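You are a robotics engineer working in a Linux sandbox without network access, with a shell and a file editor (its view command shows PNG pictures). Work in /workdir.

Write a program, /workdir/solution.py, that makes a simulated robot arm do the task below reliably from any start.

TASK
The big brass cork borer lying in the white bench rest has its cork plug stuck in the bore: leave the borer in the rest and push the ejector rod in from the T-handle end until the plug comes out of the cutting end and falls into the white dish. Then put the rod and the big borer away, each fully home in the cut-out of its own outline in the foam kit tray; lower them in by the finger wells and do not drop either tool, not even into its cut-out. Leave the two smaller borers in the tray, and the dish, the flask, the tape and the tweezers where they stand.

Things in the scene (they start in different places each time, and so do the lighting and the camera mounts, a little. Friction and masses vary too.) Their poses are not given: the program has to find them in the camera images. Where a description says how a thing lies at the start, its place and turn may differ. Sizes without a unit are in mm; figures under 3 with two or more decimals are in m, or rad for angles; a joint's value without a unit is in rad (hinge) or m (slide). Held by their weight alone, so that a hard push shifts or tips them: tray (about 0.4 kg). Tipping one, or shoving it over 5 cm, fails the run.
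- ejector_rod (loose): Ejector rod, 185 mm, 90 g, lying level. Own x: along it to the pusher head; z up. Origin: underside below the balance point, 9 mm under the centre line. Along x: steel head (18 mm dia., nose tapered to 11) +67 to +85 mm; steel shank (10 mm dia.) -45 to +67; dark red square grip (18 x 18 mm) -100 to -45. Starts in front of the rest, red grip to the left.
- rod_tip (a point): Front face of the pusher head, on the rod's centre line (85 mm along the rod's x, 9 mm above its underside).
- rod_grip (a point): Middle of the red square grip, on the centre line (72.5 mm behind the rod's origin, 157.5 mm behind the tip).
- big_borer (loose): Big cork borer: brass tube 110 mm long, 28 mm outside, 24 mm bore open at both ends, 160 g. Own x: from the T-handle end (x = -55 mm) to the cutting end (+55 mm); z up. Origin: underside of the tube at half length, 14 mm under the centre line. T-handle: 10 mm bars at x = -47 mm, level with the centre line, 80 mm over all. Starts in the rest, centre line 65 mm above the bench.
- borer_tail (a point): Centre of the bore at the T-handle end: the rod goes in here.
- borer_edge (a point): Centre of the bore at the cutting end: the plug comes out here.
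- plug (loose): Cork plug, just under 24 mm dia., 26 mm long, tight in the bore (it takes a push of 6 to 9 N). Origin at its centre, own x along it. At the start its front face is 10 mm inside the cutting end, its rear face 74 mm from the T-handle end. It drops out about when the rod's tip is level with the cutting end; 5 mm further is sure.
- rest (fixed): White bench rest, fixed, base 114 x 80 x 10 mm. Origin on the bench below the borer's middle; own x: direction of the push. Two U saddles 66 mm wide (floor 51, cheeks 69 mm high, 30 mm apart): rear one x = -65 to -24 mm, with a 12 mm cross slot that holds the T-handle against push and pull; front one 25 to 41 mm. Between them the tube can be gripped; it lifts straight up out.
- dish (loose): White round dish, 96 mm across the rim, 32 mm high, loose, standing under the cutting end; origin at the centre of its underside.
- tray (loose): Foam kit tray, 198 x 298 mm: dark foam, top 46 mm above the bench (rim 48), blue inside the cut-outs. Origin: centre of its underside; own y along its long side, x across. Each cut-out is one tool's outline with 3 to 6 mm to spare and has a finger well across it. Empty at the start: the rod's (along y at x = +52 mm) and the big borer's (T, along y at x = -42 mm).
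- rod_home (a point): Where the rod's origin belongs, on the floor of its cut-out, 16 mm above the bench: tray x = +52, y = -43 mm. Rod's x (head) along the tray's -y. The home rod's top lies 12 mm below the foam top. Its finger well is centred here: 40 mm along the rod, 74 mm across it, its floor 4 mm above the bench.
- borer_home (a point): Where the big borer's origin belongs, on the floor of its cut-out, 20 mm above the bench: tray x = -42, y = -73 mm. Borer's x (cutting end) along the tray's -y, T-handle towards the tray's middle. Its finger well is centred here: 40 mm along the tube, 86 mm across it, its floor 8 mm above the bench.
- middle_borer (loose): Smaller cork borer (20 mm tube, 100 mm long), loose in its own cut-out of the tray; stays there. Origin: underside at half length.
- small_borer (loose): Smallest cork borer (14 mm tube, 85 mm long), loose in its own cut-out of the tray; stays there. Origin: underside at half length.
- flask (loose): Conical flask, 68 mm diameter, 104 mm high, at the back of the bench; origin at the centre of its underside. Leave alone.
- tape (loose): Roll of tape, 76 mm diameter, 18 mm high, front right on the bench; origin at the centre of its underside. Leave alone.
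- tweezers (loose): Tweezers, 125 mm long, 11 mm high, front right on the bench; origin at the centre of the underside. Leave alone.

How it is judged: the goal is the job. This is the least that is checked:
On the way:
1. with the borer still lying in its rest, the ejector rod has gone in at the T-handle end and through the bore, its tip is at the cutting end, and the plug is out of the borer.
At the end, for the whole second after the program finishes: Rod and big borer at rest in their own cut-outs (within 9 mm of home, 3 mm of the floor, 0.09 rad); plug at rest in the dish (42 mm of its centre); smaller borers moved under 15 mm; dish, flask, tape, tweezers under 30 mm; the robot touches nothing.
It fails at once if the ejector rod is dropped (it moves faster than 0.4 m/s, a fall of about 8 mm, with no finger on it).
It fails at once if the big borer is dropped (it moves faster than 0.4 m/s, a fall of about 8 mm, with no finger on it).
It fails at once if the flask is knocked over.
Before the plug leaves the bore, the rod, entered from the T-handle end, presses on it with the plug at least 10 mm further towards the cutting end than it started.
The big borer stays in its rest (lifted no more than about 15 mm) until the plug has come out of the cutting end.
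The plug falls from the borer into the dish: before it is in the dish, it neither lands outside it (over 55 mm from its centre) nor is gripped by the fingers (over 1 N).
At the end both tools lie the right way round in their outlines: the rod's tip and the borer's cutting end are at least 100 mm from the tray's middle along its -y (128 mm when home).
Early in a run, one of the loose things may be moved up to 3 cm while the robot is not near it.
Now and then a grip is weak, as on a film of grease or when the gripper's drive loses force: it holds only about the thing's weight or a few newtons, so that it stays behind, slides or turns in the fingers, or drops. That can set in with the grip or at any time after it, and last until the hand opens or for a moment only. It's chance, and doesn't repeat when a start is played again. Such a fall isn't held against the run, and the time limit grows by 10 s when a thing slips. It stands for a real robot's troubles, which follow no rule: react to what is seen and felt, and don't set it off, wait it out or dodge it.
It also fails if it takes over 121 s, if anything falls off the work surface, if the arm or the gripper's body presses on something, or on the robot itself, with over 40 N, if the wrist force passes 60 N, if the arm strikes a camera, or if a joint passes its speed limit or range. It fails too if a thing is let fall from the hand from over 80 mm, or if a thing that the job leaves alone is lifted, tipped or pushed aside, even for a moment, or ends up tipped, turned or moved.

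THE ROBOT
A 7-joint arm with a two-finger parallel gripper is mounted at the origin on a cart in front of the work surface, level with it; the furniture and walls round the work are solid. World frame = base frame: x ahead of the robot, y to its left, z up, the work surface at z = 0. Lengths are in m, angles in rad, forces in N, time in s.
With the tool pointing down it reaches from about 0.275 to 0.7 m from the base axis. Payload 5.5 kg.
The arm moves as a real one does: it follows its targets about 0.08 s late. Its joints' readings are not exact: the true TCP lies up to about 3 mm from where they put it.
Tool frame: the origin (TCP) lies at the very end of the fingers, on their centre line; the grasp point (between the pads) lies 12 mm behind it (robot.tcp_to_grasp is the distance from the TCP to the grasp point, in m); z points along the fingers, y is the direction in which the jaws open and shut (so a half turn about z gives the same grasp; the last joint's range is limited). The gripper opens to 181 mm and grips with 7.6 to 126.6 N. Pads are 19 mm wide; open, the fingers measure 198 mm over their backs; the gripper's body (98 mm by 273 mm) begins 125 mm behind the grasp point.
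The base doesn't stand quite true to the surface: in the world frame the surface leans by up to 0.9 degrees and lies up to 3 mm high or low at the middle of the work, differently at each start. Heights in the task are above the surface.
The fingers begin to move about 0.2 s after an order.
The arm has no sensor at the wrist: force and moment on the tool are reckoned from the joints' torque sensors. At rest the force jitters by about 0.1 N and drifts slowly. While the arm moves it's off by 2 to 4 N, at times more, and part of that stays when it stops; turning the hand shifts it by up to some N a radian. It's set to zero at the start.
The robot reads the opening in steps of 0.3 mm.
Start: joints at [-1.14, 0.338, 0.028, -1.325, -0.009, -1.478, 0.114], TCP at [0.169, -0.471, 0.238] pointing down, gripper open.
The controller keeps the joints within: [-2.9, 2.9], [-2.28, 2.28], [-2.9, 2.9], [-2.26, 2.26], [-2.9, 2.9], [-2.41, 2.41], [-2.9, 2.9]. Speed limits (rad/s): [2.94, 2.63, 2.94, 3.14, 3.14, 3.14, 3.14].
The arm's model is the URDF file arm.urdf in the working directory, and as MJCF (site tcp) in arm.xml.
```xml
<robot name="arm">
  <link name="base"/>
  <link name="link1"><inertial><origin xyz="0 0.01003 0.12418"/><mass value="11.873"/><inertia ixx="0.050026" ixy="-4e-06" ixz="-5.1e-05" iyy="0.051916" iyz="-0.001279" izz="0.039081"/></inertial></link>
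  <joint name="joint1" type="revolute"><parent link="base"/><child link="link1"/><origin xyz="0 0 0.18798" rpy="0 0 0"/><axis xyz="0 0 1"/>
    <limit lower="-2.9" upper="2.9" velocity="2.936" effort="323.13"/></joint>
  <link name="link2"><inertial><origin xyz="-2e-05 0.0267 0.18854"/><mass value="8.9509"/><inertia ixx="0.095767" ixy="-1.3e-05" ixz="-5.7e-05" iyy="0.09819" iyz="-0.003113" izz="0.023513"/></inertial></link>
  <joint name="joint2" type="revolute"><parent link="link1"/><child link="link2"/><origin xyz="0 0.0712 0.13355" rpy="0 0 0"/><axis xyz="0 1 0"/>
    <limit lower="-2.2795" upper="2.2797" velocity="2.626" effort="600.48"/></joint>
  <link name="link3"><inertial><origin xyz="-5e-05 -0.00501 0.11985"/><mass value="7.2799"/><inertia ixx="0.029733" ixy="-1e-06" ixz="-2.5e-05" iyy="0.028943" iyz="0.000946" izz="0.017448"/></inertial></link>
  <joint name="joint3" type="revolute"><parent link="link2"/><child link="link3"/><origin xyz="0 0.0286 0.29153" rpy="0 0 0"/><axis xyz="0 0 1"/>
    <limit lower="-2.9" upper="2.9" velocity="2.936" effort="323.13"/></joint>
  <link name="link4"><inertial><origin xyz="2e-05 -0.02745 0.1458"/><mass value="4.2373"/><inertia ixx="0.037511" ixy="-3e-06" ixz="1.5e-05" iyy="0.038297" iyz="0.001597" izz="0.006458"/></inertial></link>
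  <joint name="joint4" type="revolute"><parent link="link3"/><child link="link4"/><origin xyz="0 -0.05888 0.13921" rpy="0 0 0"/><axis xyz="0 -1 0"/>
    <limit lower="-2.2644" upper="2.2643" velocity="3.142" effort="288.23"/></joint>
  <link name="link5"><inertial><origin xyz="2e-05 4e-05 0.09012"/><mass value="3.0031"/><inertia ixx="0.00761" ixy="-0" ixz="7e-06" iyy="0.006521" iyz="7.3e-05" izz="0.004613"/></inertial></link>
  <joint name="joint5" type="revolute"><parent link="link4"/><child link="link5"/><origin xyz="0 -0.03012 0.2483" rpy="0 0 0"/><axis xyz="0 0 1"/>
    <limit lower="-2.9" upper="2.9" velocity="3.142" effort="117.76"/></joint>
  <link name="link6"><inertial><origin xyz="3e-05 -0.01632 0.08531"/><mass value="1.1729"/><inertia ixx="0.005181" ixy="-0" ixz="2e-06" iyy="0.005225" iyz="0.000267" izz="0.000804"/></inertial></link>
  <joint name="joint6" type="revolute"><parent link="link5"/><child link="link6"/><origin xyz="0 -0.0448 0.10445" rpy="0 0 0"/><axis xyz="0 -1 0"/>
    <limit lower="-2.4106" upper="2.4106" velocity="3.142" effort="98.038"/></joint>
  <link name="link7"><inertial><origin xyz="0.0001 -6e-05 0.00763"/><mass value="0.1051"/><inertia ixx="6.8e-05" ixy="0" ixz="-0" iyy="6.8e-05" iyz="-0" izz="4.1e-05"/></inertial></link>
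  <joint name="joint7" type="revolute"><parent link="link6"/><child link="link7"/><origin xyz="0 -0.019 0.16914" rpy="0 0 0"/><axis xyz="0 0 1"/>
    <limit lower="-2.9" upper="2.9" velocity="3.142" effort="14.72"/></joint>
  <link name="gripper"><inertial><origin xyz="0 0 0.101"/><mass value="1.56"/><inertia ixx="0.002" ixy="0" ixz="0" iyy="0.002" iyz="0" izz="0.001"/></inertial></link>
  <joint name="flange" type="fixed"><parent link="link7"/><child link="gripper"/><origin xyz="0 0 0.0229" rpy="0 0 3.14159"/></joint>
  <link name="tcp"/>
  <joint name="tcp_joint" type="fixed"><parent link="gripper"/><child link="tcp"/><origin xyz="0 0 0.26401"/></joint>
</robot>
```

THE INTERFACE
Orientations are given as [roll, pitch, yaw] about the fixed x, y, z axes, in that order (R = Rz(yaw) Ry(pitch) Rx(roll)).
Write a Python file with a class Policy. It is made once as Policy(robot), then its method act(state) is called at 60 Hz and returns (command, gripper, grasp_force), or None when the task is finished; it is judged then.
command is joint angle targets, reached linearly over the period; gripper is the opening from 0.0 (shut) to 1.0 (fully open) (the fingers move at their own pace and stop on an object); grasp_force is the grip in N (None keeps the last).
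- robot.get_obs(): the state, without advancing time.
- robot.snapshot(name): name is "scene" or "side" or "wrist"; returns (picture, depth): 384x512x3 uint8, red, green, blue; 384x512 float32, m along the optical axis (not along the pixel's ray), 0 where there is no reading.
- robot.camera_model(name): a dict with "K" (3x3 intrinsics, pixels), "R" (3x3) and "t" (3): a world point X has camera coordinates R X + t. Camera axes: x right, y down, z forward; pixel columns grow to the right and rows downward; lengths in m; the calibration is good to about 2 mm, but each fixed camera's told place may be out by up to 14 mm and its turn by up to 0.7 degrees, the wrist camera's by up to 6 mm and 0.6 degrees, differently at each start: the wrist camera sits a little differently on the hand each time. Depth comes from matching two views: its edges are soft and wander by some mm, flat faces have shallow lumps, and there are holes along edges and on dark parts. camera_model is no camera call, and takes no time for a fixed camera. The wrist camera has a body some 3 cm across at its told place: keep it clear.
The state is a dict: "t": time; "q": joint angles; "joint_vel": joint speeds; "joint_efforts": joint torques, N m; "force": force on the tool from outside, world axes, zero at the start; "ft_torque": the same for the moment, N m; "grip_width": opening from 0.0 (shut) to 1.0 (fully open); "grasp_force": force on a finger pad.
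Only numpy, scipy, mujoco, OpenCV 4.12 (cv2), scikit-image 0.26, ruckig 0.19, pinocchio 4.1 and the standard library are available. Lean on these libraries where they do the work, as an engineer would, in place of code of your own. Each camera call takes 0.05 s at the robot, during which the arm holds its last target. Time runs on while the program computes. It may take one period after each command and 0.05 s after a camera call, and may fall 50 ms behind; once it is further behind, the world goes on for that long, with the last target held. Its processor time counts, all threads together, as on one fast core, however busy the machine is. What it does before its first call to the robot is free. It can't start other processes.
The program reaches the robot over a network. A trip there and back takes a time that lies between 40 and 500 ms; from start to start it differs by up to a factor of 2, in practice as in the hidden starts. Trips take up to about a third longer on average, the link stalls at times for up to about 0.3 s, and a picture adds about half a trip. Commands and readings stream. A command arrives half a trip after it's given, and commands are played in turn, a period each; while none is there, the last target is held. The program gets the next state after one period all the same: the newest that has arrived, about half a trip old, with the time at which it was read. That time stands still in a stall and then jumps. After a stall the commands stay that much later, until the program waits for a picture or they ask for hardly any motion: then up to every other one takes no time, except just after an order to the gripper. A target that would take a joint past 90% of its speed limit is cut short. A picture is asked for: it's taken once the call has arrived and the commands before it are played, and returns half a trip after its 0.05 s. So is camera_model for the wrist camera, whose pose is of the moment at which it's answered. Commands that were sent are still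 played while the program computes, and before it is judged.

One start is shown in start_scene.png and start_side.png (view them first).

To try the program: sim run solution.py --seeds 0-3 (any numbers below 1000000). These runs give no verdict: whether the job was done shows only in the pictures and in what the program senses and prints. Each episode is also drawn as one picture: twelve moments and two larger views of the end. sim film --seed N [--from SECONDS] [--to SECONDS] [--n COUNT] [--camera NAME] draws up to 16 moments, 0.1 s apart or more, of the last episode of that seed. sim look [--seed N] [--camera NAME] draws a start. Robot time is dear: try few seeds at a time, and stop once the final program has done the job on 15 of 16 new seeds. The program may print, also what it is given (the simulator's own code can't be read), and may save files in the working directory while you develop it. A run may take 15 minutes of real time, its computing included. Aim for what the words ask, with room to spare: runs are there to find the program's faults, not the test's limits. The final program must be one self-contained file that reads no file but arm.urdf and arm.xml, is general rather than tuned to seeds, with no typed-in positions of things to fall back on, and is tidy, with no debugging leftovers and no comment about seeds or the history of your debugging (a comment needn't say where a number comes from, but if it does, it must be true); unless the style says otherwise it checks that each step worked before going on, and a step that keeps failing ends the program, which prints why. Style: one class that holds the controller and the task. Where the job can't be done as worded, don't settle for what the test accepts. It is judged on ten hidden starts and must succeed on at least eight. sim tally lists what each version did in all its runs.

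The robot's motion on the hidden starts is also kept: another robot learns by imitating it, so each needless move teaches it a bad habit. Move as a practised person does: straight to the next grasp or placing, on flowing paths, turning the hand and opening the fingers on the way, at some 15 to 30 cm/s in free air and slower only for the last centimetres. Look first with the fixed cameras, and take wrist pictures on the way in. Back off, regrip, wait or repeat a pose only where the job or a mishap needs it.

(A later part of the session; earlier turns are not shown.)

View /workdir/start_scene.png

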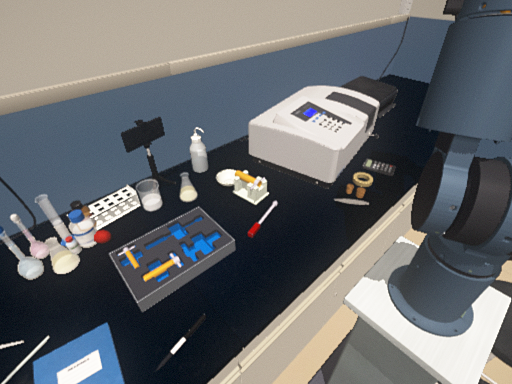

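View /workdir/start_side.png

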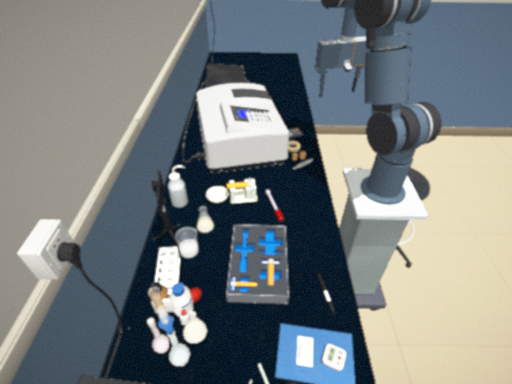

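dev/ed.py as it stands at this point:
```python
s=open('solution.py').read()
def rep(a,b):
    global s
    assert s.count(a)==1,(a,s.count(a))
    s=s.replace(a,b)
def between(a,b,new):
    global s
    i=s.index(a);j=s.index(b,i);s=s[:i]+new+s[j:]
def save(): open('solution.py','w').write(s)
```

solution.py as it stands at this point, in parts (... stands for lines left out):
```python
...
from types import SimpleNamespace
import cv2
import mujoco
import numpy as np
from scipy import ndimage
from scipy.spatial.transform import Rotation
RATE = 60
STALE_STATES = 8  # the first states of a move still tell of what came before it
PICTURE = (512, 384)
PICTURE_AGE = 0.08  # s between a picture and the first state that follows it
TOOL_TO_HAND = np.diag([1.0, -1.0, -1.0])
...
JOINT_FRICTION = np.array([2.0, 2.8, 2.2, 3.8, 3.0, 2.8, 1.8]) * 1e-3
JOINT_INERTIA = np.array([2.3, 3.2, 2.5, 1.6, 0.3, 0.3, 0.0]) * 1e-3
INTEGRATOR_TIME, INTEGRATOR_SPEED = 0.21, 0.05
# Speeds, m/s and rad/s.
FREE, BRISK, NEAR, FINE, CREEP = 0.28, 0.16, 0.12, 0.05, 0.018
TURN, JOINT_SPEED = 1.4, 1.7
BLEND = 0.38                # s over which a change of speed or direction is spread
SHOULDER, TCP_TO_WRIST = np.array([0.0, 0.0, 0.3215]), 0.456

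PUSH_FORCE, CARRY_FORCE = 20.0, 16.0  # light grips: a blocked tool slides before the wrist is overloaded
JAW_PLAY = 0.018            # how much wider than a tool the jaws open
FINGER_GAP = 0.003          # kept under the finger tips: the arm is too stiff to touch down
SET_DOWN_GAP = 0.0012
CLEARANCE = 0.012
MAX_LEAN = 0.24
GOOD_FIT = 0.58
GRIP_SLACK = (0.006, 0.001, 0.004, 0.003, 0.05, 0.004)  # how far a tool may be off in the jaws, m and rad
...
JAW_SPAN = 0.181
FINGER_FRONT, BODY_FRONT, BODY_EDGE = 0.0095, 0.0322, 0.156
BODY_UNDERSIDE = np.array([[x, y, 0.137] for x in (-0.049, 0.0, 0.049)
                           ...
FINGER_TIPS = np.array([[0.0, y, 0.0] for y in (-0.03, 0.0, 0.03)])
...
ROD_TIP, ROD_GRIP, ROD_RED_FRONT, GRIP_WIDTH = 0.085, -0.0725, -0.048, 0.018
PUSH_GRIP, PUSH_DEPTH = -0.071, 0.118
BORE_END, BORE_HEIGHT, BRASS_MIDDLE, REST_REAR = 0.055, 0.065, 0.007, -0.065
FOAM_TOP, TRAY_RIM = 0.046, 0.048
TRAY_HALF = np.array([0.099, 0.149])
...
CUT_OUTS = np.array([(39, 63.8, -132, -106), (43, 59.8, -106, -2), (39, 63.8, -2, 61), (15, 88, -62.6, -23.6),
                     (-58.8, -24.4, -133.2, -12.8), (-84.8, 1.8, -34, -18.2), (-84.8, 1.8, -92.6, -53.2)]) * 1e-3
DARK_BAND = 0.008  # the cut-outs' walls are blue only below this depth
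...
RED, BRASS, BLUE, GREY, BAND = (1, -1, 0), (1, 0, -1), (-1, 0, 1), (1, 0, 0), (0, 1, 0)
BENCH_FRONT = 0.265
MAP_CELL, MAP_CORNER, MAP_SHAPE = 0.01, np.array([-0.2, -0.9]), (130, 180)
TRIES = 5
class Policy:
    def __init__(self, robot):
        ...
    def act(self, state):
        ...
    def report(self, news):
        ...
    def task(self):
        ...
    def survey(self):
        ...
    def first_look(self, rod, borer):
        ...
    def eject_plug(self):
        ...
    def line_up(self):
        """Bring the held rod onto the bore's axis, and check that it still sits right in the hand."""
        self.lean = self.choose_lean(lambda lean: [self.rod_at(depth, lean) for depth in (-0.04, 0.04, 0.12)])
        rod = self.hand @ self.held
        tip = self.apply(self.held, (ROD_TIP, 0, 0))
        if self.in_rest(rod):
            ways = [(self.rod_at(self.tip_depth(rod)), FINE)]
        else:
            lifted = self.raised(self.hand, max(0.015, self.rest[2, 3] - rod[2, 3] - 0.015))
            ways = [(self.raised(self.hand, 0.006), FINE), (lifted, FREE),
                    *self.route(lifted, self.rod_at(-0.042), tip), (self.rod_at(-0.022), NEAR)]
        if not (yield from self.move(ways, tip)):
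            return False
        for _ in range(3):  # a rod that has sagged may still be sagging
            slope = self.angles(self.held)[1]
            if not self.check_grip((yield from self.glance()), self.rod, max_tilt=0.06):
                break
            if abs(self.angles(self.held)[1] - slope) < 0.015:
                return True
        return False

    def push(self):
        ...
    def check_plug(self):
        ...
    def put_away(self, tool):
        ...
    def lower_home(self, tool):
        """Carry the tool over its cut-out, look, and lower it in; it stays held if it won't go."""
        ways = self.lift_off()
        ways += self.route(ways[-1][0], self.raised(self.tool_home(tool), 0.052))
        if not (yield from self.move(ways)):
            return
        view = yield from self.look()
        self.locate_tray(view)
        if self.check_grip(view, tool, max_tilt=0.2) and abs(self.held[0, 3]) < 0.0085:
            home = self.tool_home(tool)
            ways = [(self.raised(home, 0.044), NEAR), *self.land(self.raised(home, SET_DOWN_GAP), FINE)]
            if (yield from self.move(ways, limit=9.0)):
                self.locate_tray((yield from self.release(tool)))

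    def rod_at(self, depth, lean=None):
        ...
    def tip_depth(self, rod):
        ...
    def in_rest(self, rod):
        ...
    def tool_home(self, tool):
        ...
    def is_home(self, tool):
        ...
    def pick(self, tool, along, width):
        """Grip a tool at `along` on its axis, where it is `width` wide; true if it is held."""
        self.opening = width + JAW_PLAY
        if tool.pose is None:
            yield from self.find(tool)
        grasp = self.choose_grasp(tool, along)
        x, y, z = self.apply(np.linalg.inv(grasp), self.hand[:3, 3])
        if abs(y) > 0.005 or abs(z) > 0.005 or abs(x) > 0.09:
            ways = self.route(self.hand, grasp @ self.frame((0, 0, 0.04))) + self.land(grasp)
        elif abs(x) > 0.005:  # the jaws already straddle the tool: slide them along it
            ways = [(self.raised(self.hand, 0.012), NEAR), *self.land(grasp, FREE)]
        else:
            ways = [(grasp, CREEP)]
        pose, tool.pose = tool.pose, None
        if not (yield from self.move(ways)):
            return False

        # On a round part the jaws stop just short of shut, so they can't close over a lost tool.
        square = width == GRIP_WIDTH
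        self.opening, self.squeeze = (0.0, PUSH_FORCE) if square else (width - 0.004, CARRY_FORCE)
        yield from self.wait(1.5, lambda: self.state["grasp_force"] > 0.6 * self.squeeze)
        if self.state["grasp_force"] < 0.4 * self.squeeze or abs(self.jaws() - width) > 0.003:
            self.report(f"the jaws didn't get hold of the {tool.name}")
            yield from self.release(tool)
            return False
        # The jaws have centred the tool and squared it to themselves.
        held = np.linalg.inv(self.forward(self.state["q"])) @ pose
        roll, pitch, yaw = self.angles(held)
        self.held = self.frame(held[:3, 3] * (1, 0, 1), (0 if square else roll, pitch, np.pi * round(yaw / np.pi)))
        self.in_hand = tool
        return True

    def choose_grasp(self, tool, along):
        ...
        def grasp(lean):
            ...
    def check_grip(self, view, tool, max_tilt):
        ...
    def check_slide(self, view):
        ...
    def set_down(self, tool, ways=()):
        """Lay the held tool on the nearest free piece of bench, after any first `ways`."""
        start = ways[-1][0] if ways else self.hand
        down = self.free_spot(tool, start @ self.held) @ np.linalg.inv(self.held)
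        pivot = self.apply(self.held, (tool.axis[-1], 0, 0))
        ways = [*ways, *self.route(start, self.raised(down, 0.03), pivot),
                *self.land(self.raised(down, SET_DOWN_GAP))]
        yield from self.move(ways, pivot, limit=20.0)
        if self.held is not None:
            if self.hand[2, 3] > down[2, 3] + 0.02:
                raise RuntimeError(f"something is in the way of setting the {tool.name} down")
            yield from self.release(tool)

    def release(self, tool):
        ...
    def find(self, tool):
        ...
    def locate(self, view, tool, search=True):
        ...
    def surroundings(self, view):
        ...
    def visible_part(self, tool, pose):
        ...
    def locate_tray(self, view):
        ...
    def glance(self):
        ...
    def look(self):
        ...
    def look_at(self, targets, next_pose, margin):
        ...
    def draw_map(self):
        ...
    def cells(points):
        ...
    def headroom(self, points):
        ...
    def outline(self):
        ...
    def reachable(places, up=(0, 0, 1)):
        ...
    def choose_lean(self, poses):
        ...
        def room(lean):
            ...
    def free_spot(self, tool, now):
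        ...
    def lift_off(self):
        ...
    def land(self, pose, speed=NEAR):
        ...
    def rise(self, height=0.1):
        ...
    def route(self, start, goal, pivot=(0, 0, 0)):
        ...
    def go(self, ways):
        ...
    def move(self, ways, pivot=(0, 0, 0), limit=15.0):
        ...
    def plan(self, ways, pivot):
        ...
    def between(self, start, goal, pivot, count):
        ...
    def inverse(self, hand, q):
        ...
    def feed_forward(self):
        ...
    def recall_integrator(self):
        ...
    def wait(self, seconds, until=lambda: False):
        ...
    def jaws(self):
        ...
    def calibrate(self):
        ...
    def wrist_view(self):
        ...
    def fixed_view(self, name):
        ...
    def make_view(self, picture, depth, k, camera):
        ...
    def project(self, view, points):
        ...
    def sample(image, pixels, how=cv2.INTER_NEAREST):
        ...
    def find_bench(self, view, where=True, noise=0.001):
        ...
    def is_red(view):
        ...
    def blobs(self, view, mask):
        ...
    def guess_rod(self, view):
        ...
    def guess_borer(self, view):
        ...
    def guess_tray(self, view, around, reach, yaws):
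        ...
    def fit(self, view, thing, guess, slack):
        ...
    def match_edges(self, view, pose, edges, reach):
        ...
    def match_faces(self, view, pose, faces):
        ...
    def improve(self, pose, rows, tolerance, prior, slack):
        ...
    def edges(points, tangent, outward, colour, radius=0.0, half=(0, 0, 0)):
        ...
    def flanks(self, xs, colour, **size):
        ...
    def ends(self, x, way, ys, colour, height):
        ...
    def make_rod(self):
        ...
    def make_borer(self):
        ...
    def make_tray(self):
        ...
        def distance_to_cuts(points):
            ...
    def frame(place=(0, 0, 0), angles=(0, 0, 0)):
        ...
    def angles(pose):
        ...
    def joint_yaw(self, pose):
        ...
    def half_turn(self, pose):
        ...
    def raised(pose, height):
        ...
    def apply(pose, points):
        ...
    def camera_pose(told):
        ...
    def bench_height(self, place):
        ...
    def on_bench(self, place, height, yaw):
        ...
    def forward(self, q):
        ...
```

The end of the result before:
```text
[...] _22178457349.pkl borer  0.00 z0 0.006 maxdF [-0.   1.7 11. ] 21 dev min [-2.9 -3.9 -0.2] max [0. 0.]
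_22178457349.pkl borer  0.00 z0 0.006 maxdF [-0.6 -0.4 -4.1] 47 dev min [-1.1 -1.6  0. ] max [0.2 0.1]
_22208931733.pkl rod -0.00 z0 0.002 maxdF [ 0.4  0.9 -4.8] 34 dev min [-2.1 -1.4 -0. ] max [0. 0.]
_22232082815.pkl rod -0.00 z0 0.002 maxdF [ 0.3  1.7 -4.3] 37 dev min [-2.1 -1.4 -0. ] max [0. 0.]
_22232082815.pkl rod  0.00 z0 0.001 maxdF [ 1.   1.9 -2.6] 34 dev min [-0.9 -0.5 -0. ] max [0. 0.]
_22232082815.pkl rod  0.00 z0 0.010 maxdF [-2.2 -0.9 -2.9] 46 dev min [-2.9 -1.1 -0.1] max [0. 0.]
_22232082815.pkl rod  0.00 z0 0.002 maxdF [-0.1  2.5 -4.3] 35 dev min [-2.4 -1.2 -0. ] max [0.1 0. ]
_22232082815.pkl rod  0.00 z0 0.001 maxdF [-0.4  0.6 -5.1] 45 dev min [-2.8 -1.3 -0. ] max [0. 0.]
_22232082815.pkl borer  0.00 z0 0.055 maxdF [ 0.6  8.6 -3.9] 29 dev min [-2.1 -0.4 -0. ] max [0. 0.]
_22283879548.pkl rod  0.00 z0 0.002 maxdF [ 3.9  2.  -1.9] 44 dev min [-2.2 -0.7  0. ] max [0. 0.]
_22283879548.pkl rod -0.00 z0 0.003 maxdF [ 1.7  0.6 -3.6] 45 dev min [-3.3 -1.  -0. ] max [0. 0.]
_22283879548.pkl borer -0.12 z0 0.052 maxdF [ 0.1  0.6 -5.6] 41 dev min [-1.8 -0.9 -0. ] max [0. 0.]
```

```bash
cd /workdir && python - <<'E'
import pickle
d=pickle.load(open('dev/old/r_22108777223.pkl','rb'))
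print([(e[1],e[2]) for e in d['ev'] if e[2][0] in('pick','MOVE ABORTED')])
t=[e[1] for e in d['ev'] if e[2][:2]==('pick','borer')][0]
import subprocess
print(subprocess.run(['python','/tmp/l.py','dev/old/r_22108777223.pkl',str(t-.15),str(t+.9)],capture_output=True,text=True).stdout)
E
```

```text
[(8.575, ('pick', 'rod', True, 'w 17.8 F 19.0 roll -0.00')), (19.6167, ('pick', 'rod', True, 'w 9.6 F 16.0 roll 0.00')), (29.8083, ('pick', 'borer', True, 'w 28.4 F 13.1 roll 0.00')), (30.4167, ('MOVE ABORTED', 'force', array([639.03696171,  98.35328902,  50.52808147]))), (31.8583, ('MOVE ABORTED', 'lost', array([609.9162427 , 149.91681735,  90.02338738]))), (35.15, ('pick', 'borer', True, 'w 27.9 F 16.0 roll 0.00'))]
29.667 [0.6391 0.0984 0.0505] [0.639  0.0984 0.0505] [ 1.9 -0.2  2.9] [ 0.08 -0.1  -0.06] 0.0 45.9
29.692 [0.6391 0.0984 0.0505] [0.639  0.0984 0.0505] [ 1.6 -0.4  2.5] [ 0.08 -0.1  -0.06] 0.0 45.1
29.708 [0.6391 0.0984 0.0505] [0.639  0.0984 0.0505] [ 1.6 -0.3  2.8] [ 0.08 -0.09 -0.06] 0.0 43.4
29.717 [0.6391 0.0984 0.0505] [0.639  0.0984 0.0505] [ 1.6 -0.4  2.6] [ 0.07 -0.1  -0.05] 0.0 42.4
29.733 [0.6391 0.0984 0.0505] [0.639  0.0984 0.0505] [ 1.8 -0.2  2.9] [ 0.09 -0.09 -0.05] 0.0 39.9
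29.750 [0.6391 0.0984 0.0505] [0.639  0.0984 0.0505] [ 1.8 -0.3  2.6] [ 0.07 -0.09 -0.05] 0.0 37.2
29.767 [0.6391 0.0984 0.0505] [0.639  0.0984 0.0505] [ 1.6 -0.2  2.7] [ 0.07 -0.09 -0.05] 0.0 34.2
29.775 [0.6391 0.0984 0.0505] [0.639  0.0984 0.0505] [ 1.8 -0.4  2.7] [ 0.07 -0.1  -0.05] 0.0 32.5
29.792 [0.6391 0.0984 0.0505] [0.639  0.0984 0.0505] [1.4 2.3 3. ] [ 0.79  0.33 -0.02] 1.5 30.1
29.808 [0.639  0.099  0.0504] [0.639  0.0984 0.0505] [-3.4 25.1  6.5] [ 7.22  1.61 -0.01] 13.1 28.4
29.825 [0.639  0.0993 0.0504] [0.639  0.0984 0.0505] [-2.4 19.4  6.2] [ 5.52  1.16 -0.  ] 16.1 27.9
29.850 [0.639  0.0993 0.0504] [0.639  0.0984 0.0505] [0.2 8.7 3.3] [ 2.59  0.4  -0.02] 16.0 27.9
29.867 [0.6389 0.0994 0.0504] [0.639  0.0984 0.0505] [1.5 4.1 1.5] [ 1.35  0.08 -0.04] 16.0 27.9
29.883 [0.6389 0.0994 0.0504] [0.639  0.0984 0.0505] [2.1 2.4 1.4] [ 0.91 -0.06 -0.05] 16.0 27.9
29.900 [0.6389 0.0994 0.0504] [0.639  0.0984 0.0505] [2.2 1.8 1.4] [ 0.69 -0.05 -0.05] 16.0 27.9
29.917 [0.6389 0.0994 0.0504] [0.639  0.0984 0.0505] [1.7 2.8 1.8] [ 1.07  0.01 -0.04] 16.0 27.9
29.933 [0.6389 0.0994 0.0504] [0.639  0.0984 0.0505] [1.9 1.4 1.2] [ 0.69 -0.05 -0.05] 16.0 27.9
29.942 [0.6389 0.0994 0.0504] [0.639  0.0984 0.0505] [1.7 2.2 1.6] [ 0.83 -0.02 -0.05] 16.0 27.9
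29.958 [0.6389 0.0994 0.0504] [0.639  0.0984 0.0505] [1.7 2.6 1.6] [ 0.94 -0.   -0.05] 16.0 27.9
29.975 [0.6389 0.0994 0.0504] [0.639  0.0984 0.0505] [1.6 2.1 1.4] [ 0.8  -0.04 -0.04] 16.0 27.9
29.992 [0.6389 0.0994 0.0504] [0.639  0.0984 0.0505] [1.6 2.5 1.6] [ 0.92 -0.   -0.05] 16.0 27.9
30.008 [0.6389 0.0994 0.0504] [0.639  0.0984 0.0505] [1.7 2.3 2. ] [ 0.83 -0.01 -0.01] 16.0 27.9
30.025 [0.6389 0.0994 0.0504] [0.639  0.0984 0.0505] [1.5 2.5 1.8] [ 0.89  0.   -0.01] 16.0 27.9
30.042 [0.6389 0.0994 0.0504] [0.639  0.0984 0.0505] [1.5 2.4 2. ] [ 0.86 -0.01 -0.01] 16.0 27.9
30.058 [0.6389 0.0994 0.0504] [0.639  0.0984 0.0505] [1.7 2.4 1.8] [ 0.85  0.01 -0.02] 16.0 27.9
30.075 [0.6389 0.0994 0.0504] [0.639  0.0984 0.0505] [1.6 2.6 1.8] [ 0.87 -0.   -0.01] 16.0 27.9
30.092 [0.6389 0.0994 0.0504] [0.639  0.0984 0.0505] [1.6 2.5 1.9] [ 0.86  0.   -0.01] 16.0 27.9
30.108 [0.6389 0.0994 0.0504] [0.639  0.0984 0.0505] [1.5 2.4 2. ] [ 0.87  0.   -0.01] 16.0 27.9
30.117 [0.6389 0.0994 0.0504] [0.639  0.0984 0.0505] [1.6 2.3 1.9] [ 0.87  0.   -0.01] 16.0 27.9
30.133 [0.6389 0.0994 0.0504] [0.639  0.0984 0.0505] [1.5 2.4 2.1] [ 0.87 -0.   -0.01] 16.0 27.9
30.150 [0.6389 0.0994 0.0504] [0.639  0.0984 0.0505] [1.5 2.3 1.9] [ 0.87 -0.01 -0.01] 16.0 27.9
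30.183 [0.6389 0.0994 0.0504] [0.639  0.0984 0.0505] [1.4 2.5 1.9] [ 0.86 -0.   -0.01] 16.0 27.9
30.200 [0.6389 0.0994 0.0504] [0.639  0.0984 0.0505] [1.3 2.3 2.1] [ 0.87 -0.01 -0.02] 16.0 27.9
30.217 [0.6389 0.0994 0.0504] [0.639  0.0984 0.0505] [1.6 2.3 1.9] [ 0.86 -0.01 -0.01] 16.0 27.9
30.225 [0.6389 0.0994 0.0504] [0.639  0.0984 0.0505] [1.3 2.3 1.9] [ 0.87 -0.   -0.01] 16.0 27.9
30.242 [0.6389 0.0994 0.0504] [0.639  0.0984 0.0505] [1.4 2.5 1.9] [ 0.87 -0.01 -0.01] 16.0 27.9
30.258 [0.6389 0.0994 0.0504] [0.639  0.0984 0.0505] [1.6 2.5 2. ] [ 0.87 -0.01 -0.02] 16.0 27.9
30.283 [0.6389 0.0994 0.0504] [0.639  0.0984 0.0505] [1.7 2.4 2. ] [ 0.86 -0.01 -0.  ] 16.0 27.9
30.300 [0.6389 0.0994 0.0504] [0.639  0.0984 0.0505] [1.4 2.4 2. ] [ 0.86  0.   -0.01] 16.0 27.9
30.317 [0.6389 0.0994 0.0504] [0.639  0.0984 0.0505] [1.4 2.4 2.1] [ 0.86  0.   -0.01] 16.0 27.9
30.333 [0.6389 0.0994 0.0504] [0.639  0.0984 0.0505] [1.7 2.5 2. ] [ 0.87 -0.01 -0.01] 16.0 27.9
30.350 [0.6389 0.0994 0.0504] [0.639  0.0984 0.0505] [1.5 2.3 2.1] [ 0.86 -0.01 -0.01] 16.0 27.9
30.367 [0.6389 0.0994 0.0504] [0.639  0.0984 0.0505] [1.5 2.5 2.1] [ 0.86 -0.01 -0.02] 16.0 27.9
30.383 [0.6389 0.0994 0.0504] [0.639  0.0984 0.0505] [1.3 2.3 2. ] [ 0.86 -0.01 -0.01] 16.0 27.9
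30.400 [0.6389 0.0994 0.0504] [0.639  0.0984 0.0505] [1.5 2.2 1.9] [ 0.87 -0.01 -0.01] 16.0 27.9
30.417 [0.6389 0.0994 0.0504] [0.639  0.0984 0.0505] [1.3 2.5 1.9] [ 0.86 -0.01 -0.01] 16.0 27.9
30.433 [0.6389 0.0994 0.0504] [0.639  0.0984 0.0505] [1.4 2.4 1.8] [ 0.87 -0.   -0.02] 16.0 27.9
30.458 [0.6389 0.0994 0.0504] [0.639  0.0984 0.0505] [1.7 2.2 2. ] [ 0.87 -0.01 -0.02] 16.0 27.9
30.475 [0.6389 0.0994 0.0504] [0.639  0.0984 0.0506] [1.5 2.4 2.1] [ 0.85 -0.   -0.01] 16.0 27.9
30.492 [0.6389 0.0994 0.0504] [0.639  0.0984 0.0506] [1.5 2.5 1.8] [ 0.87 -0.01 -0.02] 16.0 27.9
30.492 [0.6389 0.0994 0.0504] [0.639  0.0984 0.0507] [1.5 2.5 1.8] [ 0.87 -0.01 -0.02] 16.0 27.9
30.508 [0.6389 0.0994 0.0504] [0.639  0.0984 0.0508] [1.4 2.3 1.7] [ 0.86 -0.   -0.01] 16.0 27.9
30.525 [0.6389 0.0994 0.0504] [0.639  0.0984 0.051 ] [1.7 2.4 2. ] [ 0.86 -0.   -0.01] 16.0 27.9
30.542 [0.6389 0.0994 0.0504] [0.639  0.0984 0.0513] [1.6 2.4 2. ] [ 0.87  0.01 -0.02] 16.0 27.9
30.567 [0.6389 0.0994 0.0504] [0.639  0.0984 0.0516] [1.6 2.4 2.2] [ 0.86 -0.   -0.01] 16.0 27.9
30.583 [0.6389 0.0994 0.0504] [0.639  0.0984 0.052 ] [1.5 2.5 2.1] [ 0.86 -0.   -0.01] 16.0 27.9
30.600 [0.6389 0.0994 0.0504] [0.639  0.0984 0.0525] [1.7 2.5 2. ] [ 0.87 -0.01 -0.01] 16.0 27.9
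30.600 [0.6389 0.0994 0.0504] [0.6391 0.0984 0.0531] [1.7 2.5 2. ] [ 0.87 -0.01 -0.01] 16.0 27.9
30.600 [0.6389 0.0994 0.0504] [0.6391 0.0984 0.0538] [1.7 2.5 2. ] [ 0.87 -0.01 -0.01] 16.0 27.9
30.617 [0.6389 0.0994 0.0504] [0.6391 0.0984 0.0546] [1.7 2.6 1.8] [ 0.87 -0.   -0.02] 16.0 27.9
30.633 [0.6389 0.0994 0.0504] [0.6391 0.0984 0.0555] [1.6 2.5 2. ] [ 0.86  0.   -0.01] 16.0 27.9
30.650 [0.6389 0.0994 0.0504] [0.6391 0.0984 0.0565] [1.5 2.4 2. ] [ 0.86 -0.   -0.02] 16.0 27.9
30.700 [0.6389 0.0994 0.0504] [0.6391 0.0984 0.0576] [1.5 2.5 2. ] [ 0.86 -0.   -0.01] 16.0 27.9
```

```bash
cd /workdir && python - <<'E'
import sys;sys.path.insert(0,'dev')
from ed import *
rep('''JAW_PLAY = 0.018 ''','''CARRY_LIMIT = 25.0          # N; above the rubbing of a tool that is lifted out of a close fit
JAW_PLAY = 0.018 ''')
rep('''        if not (yield from self.move(ways, tip)):
''','''        if not (yield from self.move(ways, tip, CARRY_LIMIT)):
''')
rep('''0.052))
        if not (yield from self.move(ways)):
''','''0.052))
        if not (yield from self.move(ways, limit=CARRY_LIMIT)):
''')
rep('''self.move(ways, pivot, limit=20.0)''','''self.move(ways, pivot, CARRY_LIMIT)''')
save()
E
mv dev/r_*.pkl dev/old/; sim run solution.py --seeds 104-107
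```

```text
seed 104: ran (33.9 s, 0.48 s of it while the program computed)
  peaks (forces smoothed over 0.04 s; joint_speed as a share of its limit): {'wrist_N': 11.01, 'joint_speed': 0.54}
  printed:
    22.3 s: the rod is in its cut-out
    24.9 s: the plug is in the dish
    31.6 s: the borer is in its cut-out
seed 105: ran (37.7 s, 0.57 s of it while the program computed)
  peaks (forces smoothed over 0.04 s; joint_speed as a share of its limit): {'wrist_N': 4.91, 'joint_speed': 0.54}
  printed:
    25.1 s: the rod is in its cut-out
    28.0 s: the plug is in the dish
    35.3 s: the borer is in its cut-out
seed 106: ran (37.67 s, 0.53 s of it while the program computed)
  peaks (forces smoothed over 0.04 s; joint_speed as a share of its limit): {'wrist_N': 5.7, 'joint_speed': 0.54}
  printed:
    24.9 s: the rod is in its cut-out
    27.9 s: the plug is in the dish
    35.2 s: the borer is in its cut-out
seed 107: ran (36.54 s, 0.53 s of it while the program computed)
  peaks (forces smoothed over 0.04 s; joint_speed as a share of its limit): {'wrist_N': 7.49, 'joint_speed': 0.54}
  printed:
    24.3 s: the rod is in its cut-out
    27.1 s: the plug is in the dish
    34.1 s: the borer is in its cut-out
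seed 104 drawn, picture: /workdir/pics/film_37_104.png
seed 105 drawn, picture: /workdir/pics/film_37_105.png
seed 106 drawn, picture: /workdir/pics/film_37_106.png
seed 107 drawn, picture: /workdir/pics/film_37_107.png
4 run
```

```bash
cd /workdir && cat > dev/ends.py <<'E'
import sys,glob,os,cv2,numpy as np
ims=[]
for s in sys.argv[1:]:
    a=cv2.imread(max(glob.glob('pics/film_*_%s.png'%s),key=os.path.getmtime))
    b=np.hstack([a[675:,:600],a[675:,700:1100]]);cv2.putText(b,s,(10,60),0,1.2,(0,255,255),2);ims.append(b)
cv2.imwrite('/tmp/e.png',np.vstack([np.hstack(ims[i:i+2]) for i in range(0,len(ims),2)]))
E
python dev/ends.py 104 105 106 107
```

View /tmp/e.png

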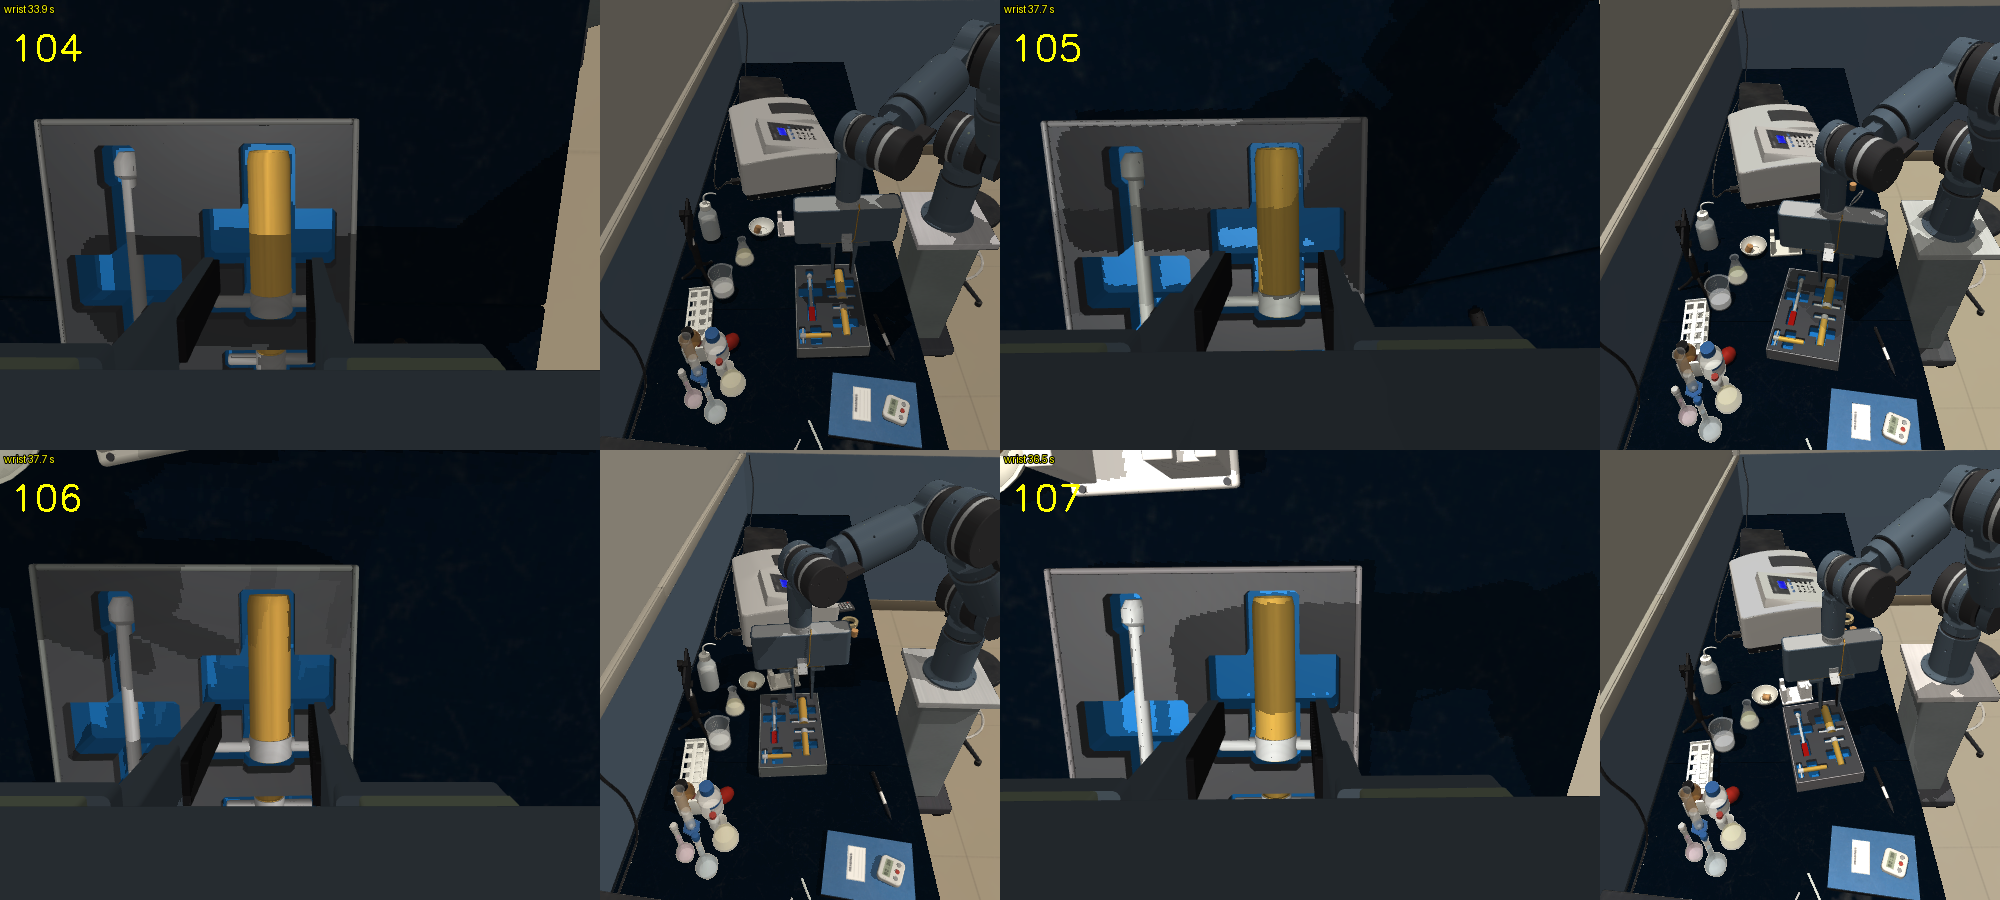

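```bash
cd /workdir && sim run solution.py --seeds 108-111 && python dev/ends.py 108 109 110 111
```

View /tmp/e.png

```text
seed 108: ran (44.38 s, 0.68 s of it while the program computed)
  peaks (forces smoothed over 0.04 s; joint_speed as a share of its limit): {'wrist_N': 8.81, 'joint_speed': 0.53}
  printed:
    23.9 s: the rod is in its cut-out
    26.5 s: the plug is in the dish
    29.1 s: the borer slipped out of the fingers
    33.4 s: the borer slipped out of the fingers
    42.1 s: the borer is in its cut-out
seed 109: ran (40.24 s, 0.42 s of it while the program computed)
  peaks (forces smoothed over 0.04 s; joint_speed as a share of its limit): {'wrist_N': 10.68, 'joint_speed': 0.54}
  printed:
    10.7 s: the rod has shifted in the fingers
    28.4 s: the rod is in its cut-out
    31.0 s: the plug is in the dish
    38.0 s: the borer is in its cut-out
seed 110: ran (36.99 s, 0.56 s of it while the program computed)
  peaks (forces smoothed over 0.04 s; joint_speed as a share of its limit): {'wrist_N': 4.46, 'joint_speed': 0.53}
  printed:
    24.6 s: the rod is in its cut-out
    27.4 s: the plug is in the dish
    34.6 s: the borer is in its cut-out
seed 111: ran (35.38 s, 0.5 s of it while the program computed)
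  peaks (forces smoothed over 0.04 s; joint_speed as a share of its limit): {'wrist_N': 4.56, 'joint_speed': 0.53}
  printed:
    23.4 s: the rod is in its cut-out
    26.2 s: the plug is in the dish
    33.1 s: the borer is in its cut-out
seed 108 drawn, picture: /workdir/pics/film_41_108.png
seed 109 drawn, picture: /workdir/pics/film_41_109.png
seed 110 drawn, picture: /workdir/pics/film_41_110.png
seed 111 drawn, picture: /workdir/pics/film_41_111.png
4 run
```

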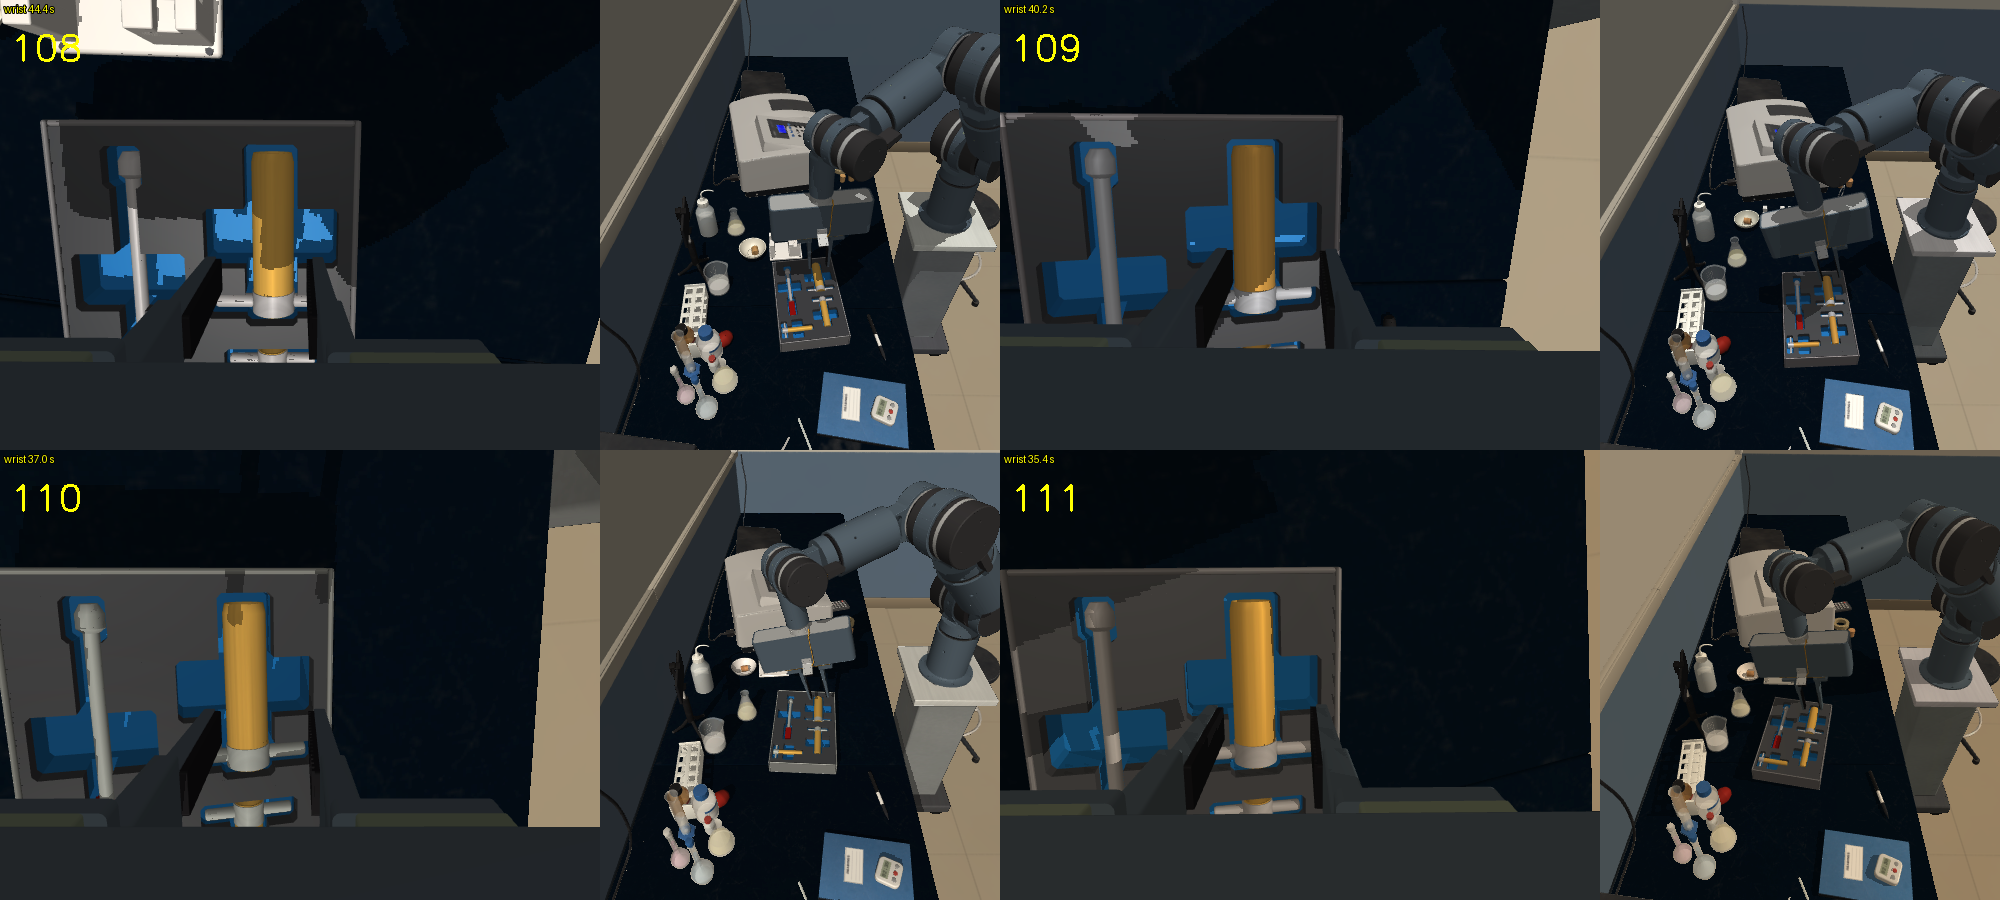

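```bash
cd /workdir && sim film --seed 108 --from 28.0 --to 34.0 --n 16 --camera wrist; sim film --seed 109 --from 8.0 --to 14.0 --n 16 --camera wrist
```

```text
picture: /workdir/pics/part_5_108.png
picture: /workdir/pics/part_6_109.png
```

View /workdir/pics/part_5_108.png

View /workdir/pics/part_6_109.png

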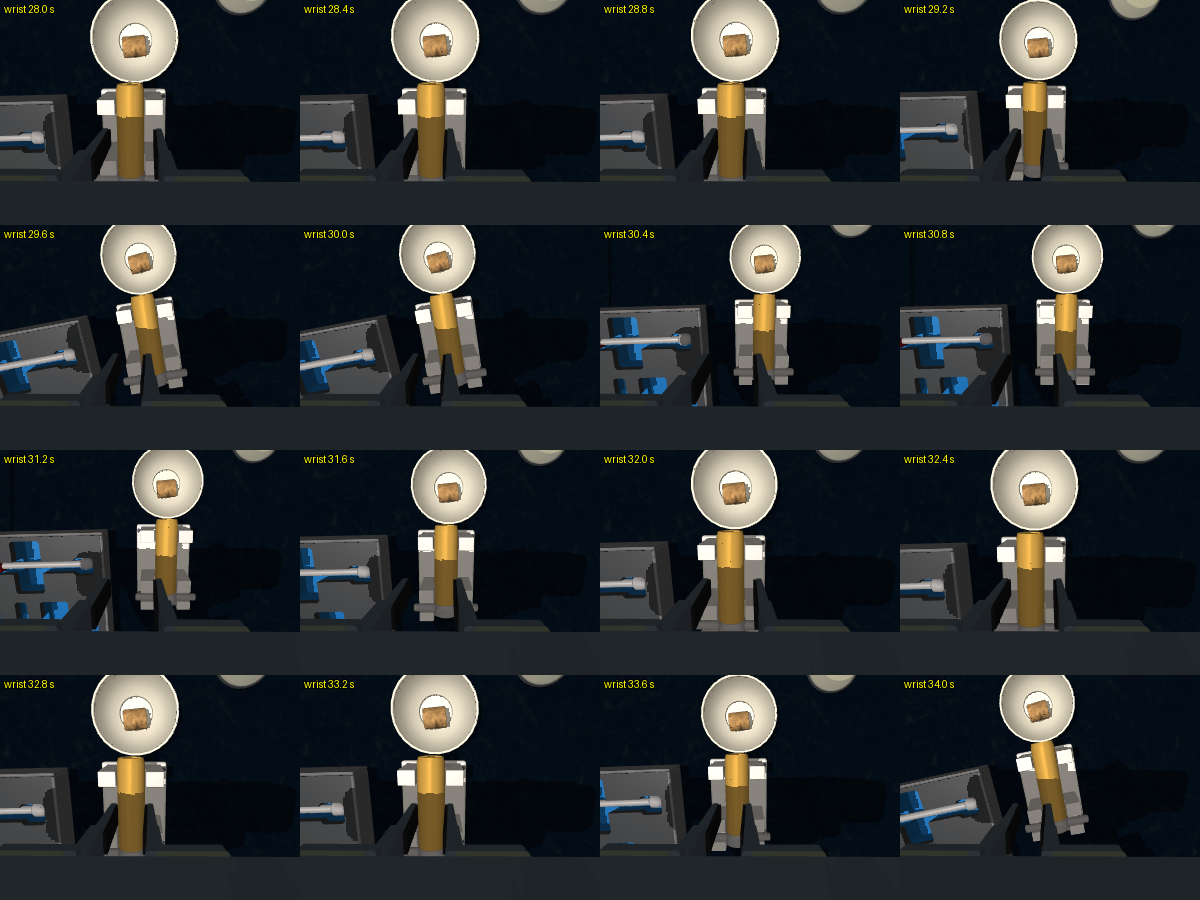

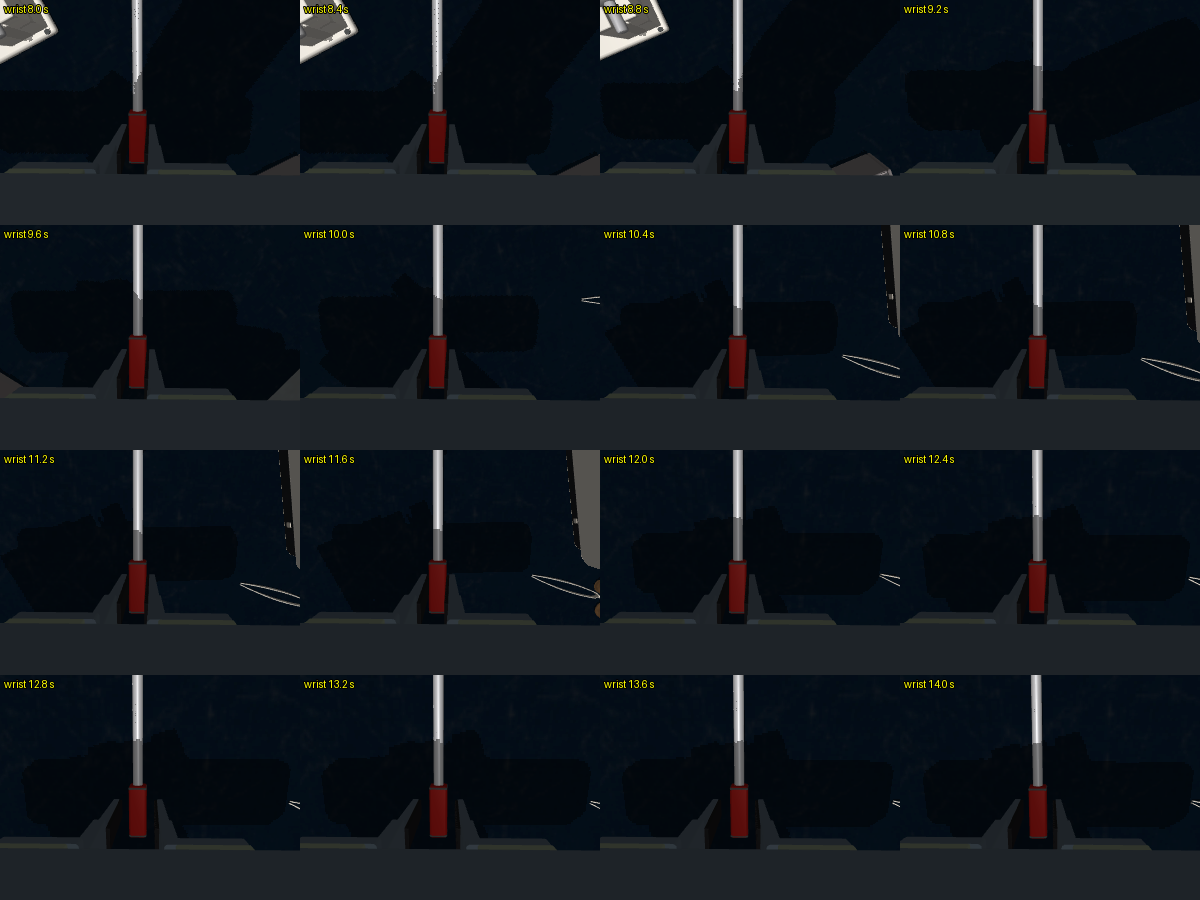

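```bash
cd /workdir && python dev/mk.py dev/final_look.py && sim run dev/run.py --seeds 108-109
```

```text
seed 108: ran (37.66 s, 1.38 s of it while the program computed)
  peaks (forces smoothed over 0.04 s; joint_speed as a share of its limit): {'wrist_N': 4.76, 'joint_speed': 0.53}
  printed:
    dev/r_22339157638.pkl
    5.0 locate rod 0.0 [0.38, 0.17]
    5.0 locate borer [628.1 198.5  66.2   4.   -2.2 120.3] [0.74, 0.53, 0.97]
    6.7 locate rod [  529.5    11.6     8.2    -0.2    11.9 -1990.3] [0.1, 0.85]
    8.4 pick rod True w 17.8 F 18.0 roll 0.00
    11.2 grip True [70.9 -0.   6.4  0.   0.1  0. ] [70.8  0.3  6.4  0.   1.8  0.9] 0.94
    14.4 slide True 70.8 [0.9, 0.9]
    14.4 push True 118.0 lean 0.00
    17.6 locate rod [434.8 177.1   8.7   8.  -11.5 117.2] [0.97]
    19.3 pick rod True w 9.6 F 9.8 roll 0.00
    21.9 tray [536.2 418.4   2.    7.1  -8.3 140.9] [0.93]
    21.9 grip True [-0.3 -0.   5.7  7.4  0.8  0. ] [-0.4 -0.1  5.7  7.4  2.4  0. ] 0.70
    24.2 locate rod [  593.2   382.9    27.1     8.3     5.3 -1428. ] [0.89]
    24.2 tray [536.6 417.8   2.    6.5  -9.7 141.1] [0.92]
    24.2 home rod True [-0.6 -0.6 -0.2 -1.3 -1.2  1.6]
    24.2 s: the rod is in its cut-out
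    26.8 locate borer [629.5 197.3  65.9  29.4  -1.2 115. ] [0.94, 0.51, 0.95]
    26.8 s: the plug is in the dish
    28.8 pick borer True w 27.9 F 16.0 roll 0.00
    31.5 tray [535.4 417.9   1.8   6.4  -8.6 140.3] [0.78]
    31.5 grip True [ 4.3  0.  10.2 29.7  1.3  0. ] [  3.9  -0.1  10.7  29.7 -11.4  -0.8] 0.85
    33.8 locate borer [  503.3   339.4    35.1     8.6    10.8 -1429.3] [0.82]
    33.8 tray [535.2 418.1   2.1   7.   -7.6 141.9] [0.73, 0.73]
    33.8 home borer True [ 0.1 -0.5 -0.1  1.   3.8 -0.5]
    33.8 s: the borer is in its cut-out
    34.6 DONE
    36.0 home rod True [ 0.1  0.1 -0.2  0.9 -1.6  3.8]
    36.0 home borer True [ 0.8 -0.9 -0.2 -0.6  0.6  1.3]
    36.0 END
seed 109: ran (47.21 s, 1.61 s of it while the program computed)
  peaks (forces smoothed over 0.04 s; joint_speed as a share of its limit): {'wrist_N': 5.66, 'joint_speed': 0.54}
  printed:
    dev/r_22339128250.pkl
    4.8 locate rod [  528.3   122.8     9.8     0.     -8.  -2038.2] [0.2, 0.68]
    4.8 locate borer [658.6  33.8  66.   -7.6  10.3  -2.8] [0.08, 0.54, 0.96]
    6.4 locate rod [  535.4   133.8     9.1     0.1   -10.3 -2041.9] [0.72, 0.99]
    8.0 pick rod True w 17.8 F 17.4 roll -0.00
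    10.8 s: the rod has shifted in the fingers
    10.8 grip False [70.9 -0.   5.7  0.  -0.4  0. ] [70.  -0.2 -0.6  0.  83.8 -0.1] 0.95
    13.0 locate rod [466.8  48.7  10.4  -7.9  -3.3 -13.8] [0.97]
    14.1 pick rod True w 17.8 F 20.5 roll -0.00
    15.5 grip True [71.  -0.   5.8  0.   0.3  0. ] [71.  -0.2  5.6 -0.   4.1 -0.4] 0.95
    18.6 slide True 70.7 [0.96, 0.96]
    18.6 push True 117.7 lean -0.18
    21.8 locate rod [464.1  48.1  10.4 -17.6  -2.7  -8.7] [0.97]
    23.5 pick rod True w 9.6 F 16.1 roll 0.00
    26.4 tray [510.6 451.3  -3.8 -11.3   6.2  58.9] [0.94]
    26.4 grip True [ -0.4   0.    5.7 -18.2   0.8   0. ] [ -0.2  -0.3   5.8 -18.2   2.4   0.4] 0.82
    28.6 locate rod [  565.1   412.4    20.9    -6.3   -15.4 -1507.8] [0.88]
    28.6 tray [511.  451.2  -4.1 -13.    5.9  58.7] [0.91]
    28.6 home rod True [-0.8 -0.3 -0.2 -0.3 -2.4  4.2]
    28.6 s: the rod is in its cut-out
    31.3 locate borer [660.   33.3  66.8   1.7   0.1  -6.1] [0.98, 0.54, 0.98]
    31.3 s: the plug is in the dish
    33.1 pick borer True w 28.1 F 16.1 roll -0.24
    34.0 s: the borer slipped out of the fingers
    34.6 MOVE ABORTED lost [628.6  81.6  98.1]
    35.9 locate borer [658.6  33.1  66.5  -7.   -7.   -5.4] [0.02, 0.49, 0.92]
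    37.8 pick borer True w 28.1 F 16.1 roll -0.24
    40.7 tray [510.  452.1  -4.5 -10.8   7.1  59.5] [0.86]
    40.7 grip True [  4.9   0.    9.9 233.3   0.5   0. ] [  5.5  -0.2   9.7 233.3   4.8   1.1] 0.88
    43.2 locate borer [  472.5   377.     30.6    -7.1   -13.7 -1508.5] [0.86]
    43.2 tray [510.6 451.9  -4.3 -10.    7.5  59. ] [0.75, 0.75]
    43.2 home borer True [-0.1 -0.8 -0.2  0.4 -3.6  3.2]
    43.2 s: the borer is in its cut-out
    44.1 DONE
    45.5 home rod True [ 2.9  0.3 -0.3  0.7 -0.1 16.3]
    45.5 home borer True [ 1.2 -0.4 -0.2  1.7 -4.5  1.9]
    45.5 END
seed 108 drawn, picture: /workdir/pics/film_43_108.png
seed 109 drawn, picture: /workdir/pics/film_43_109.png
2 run
```

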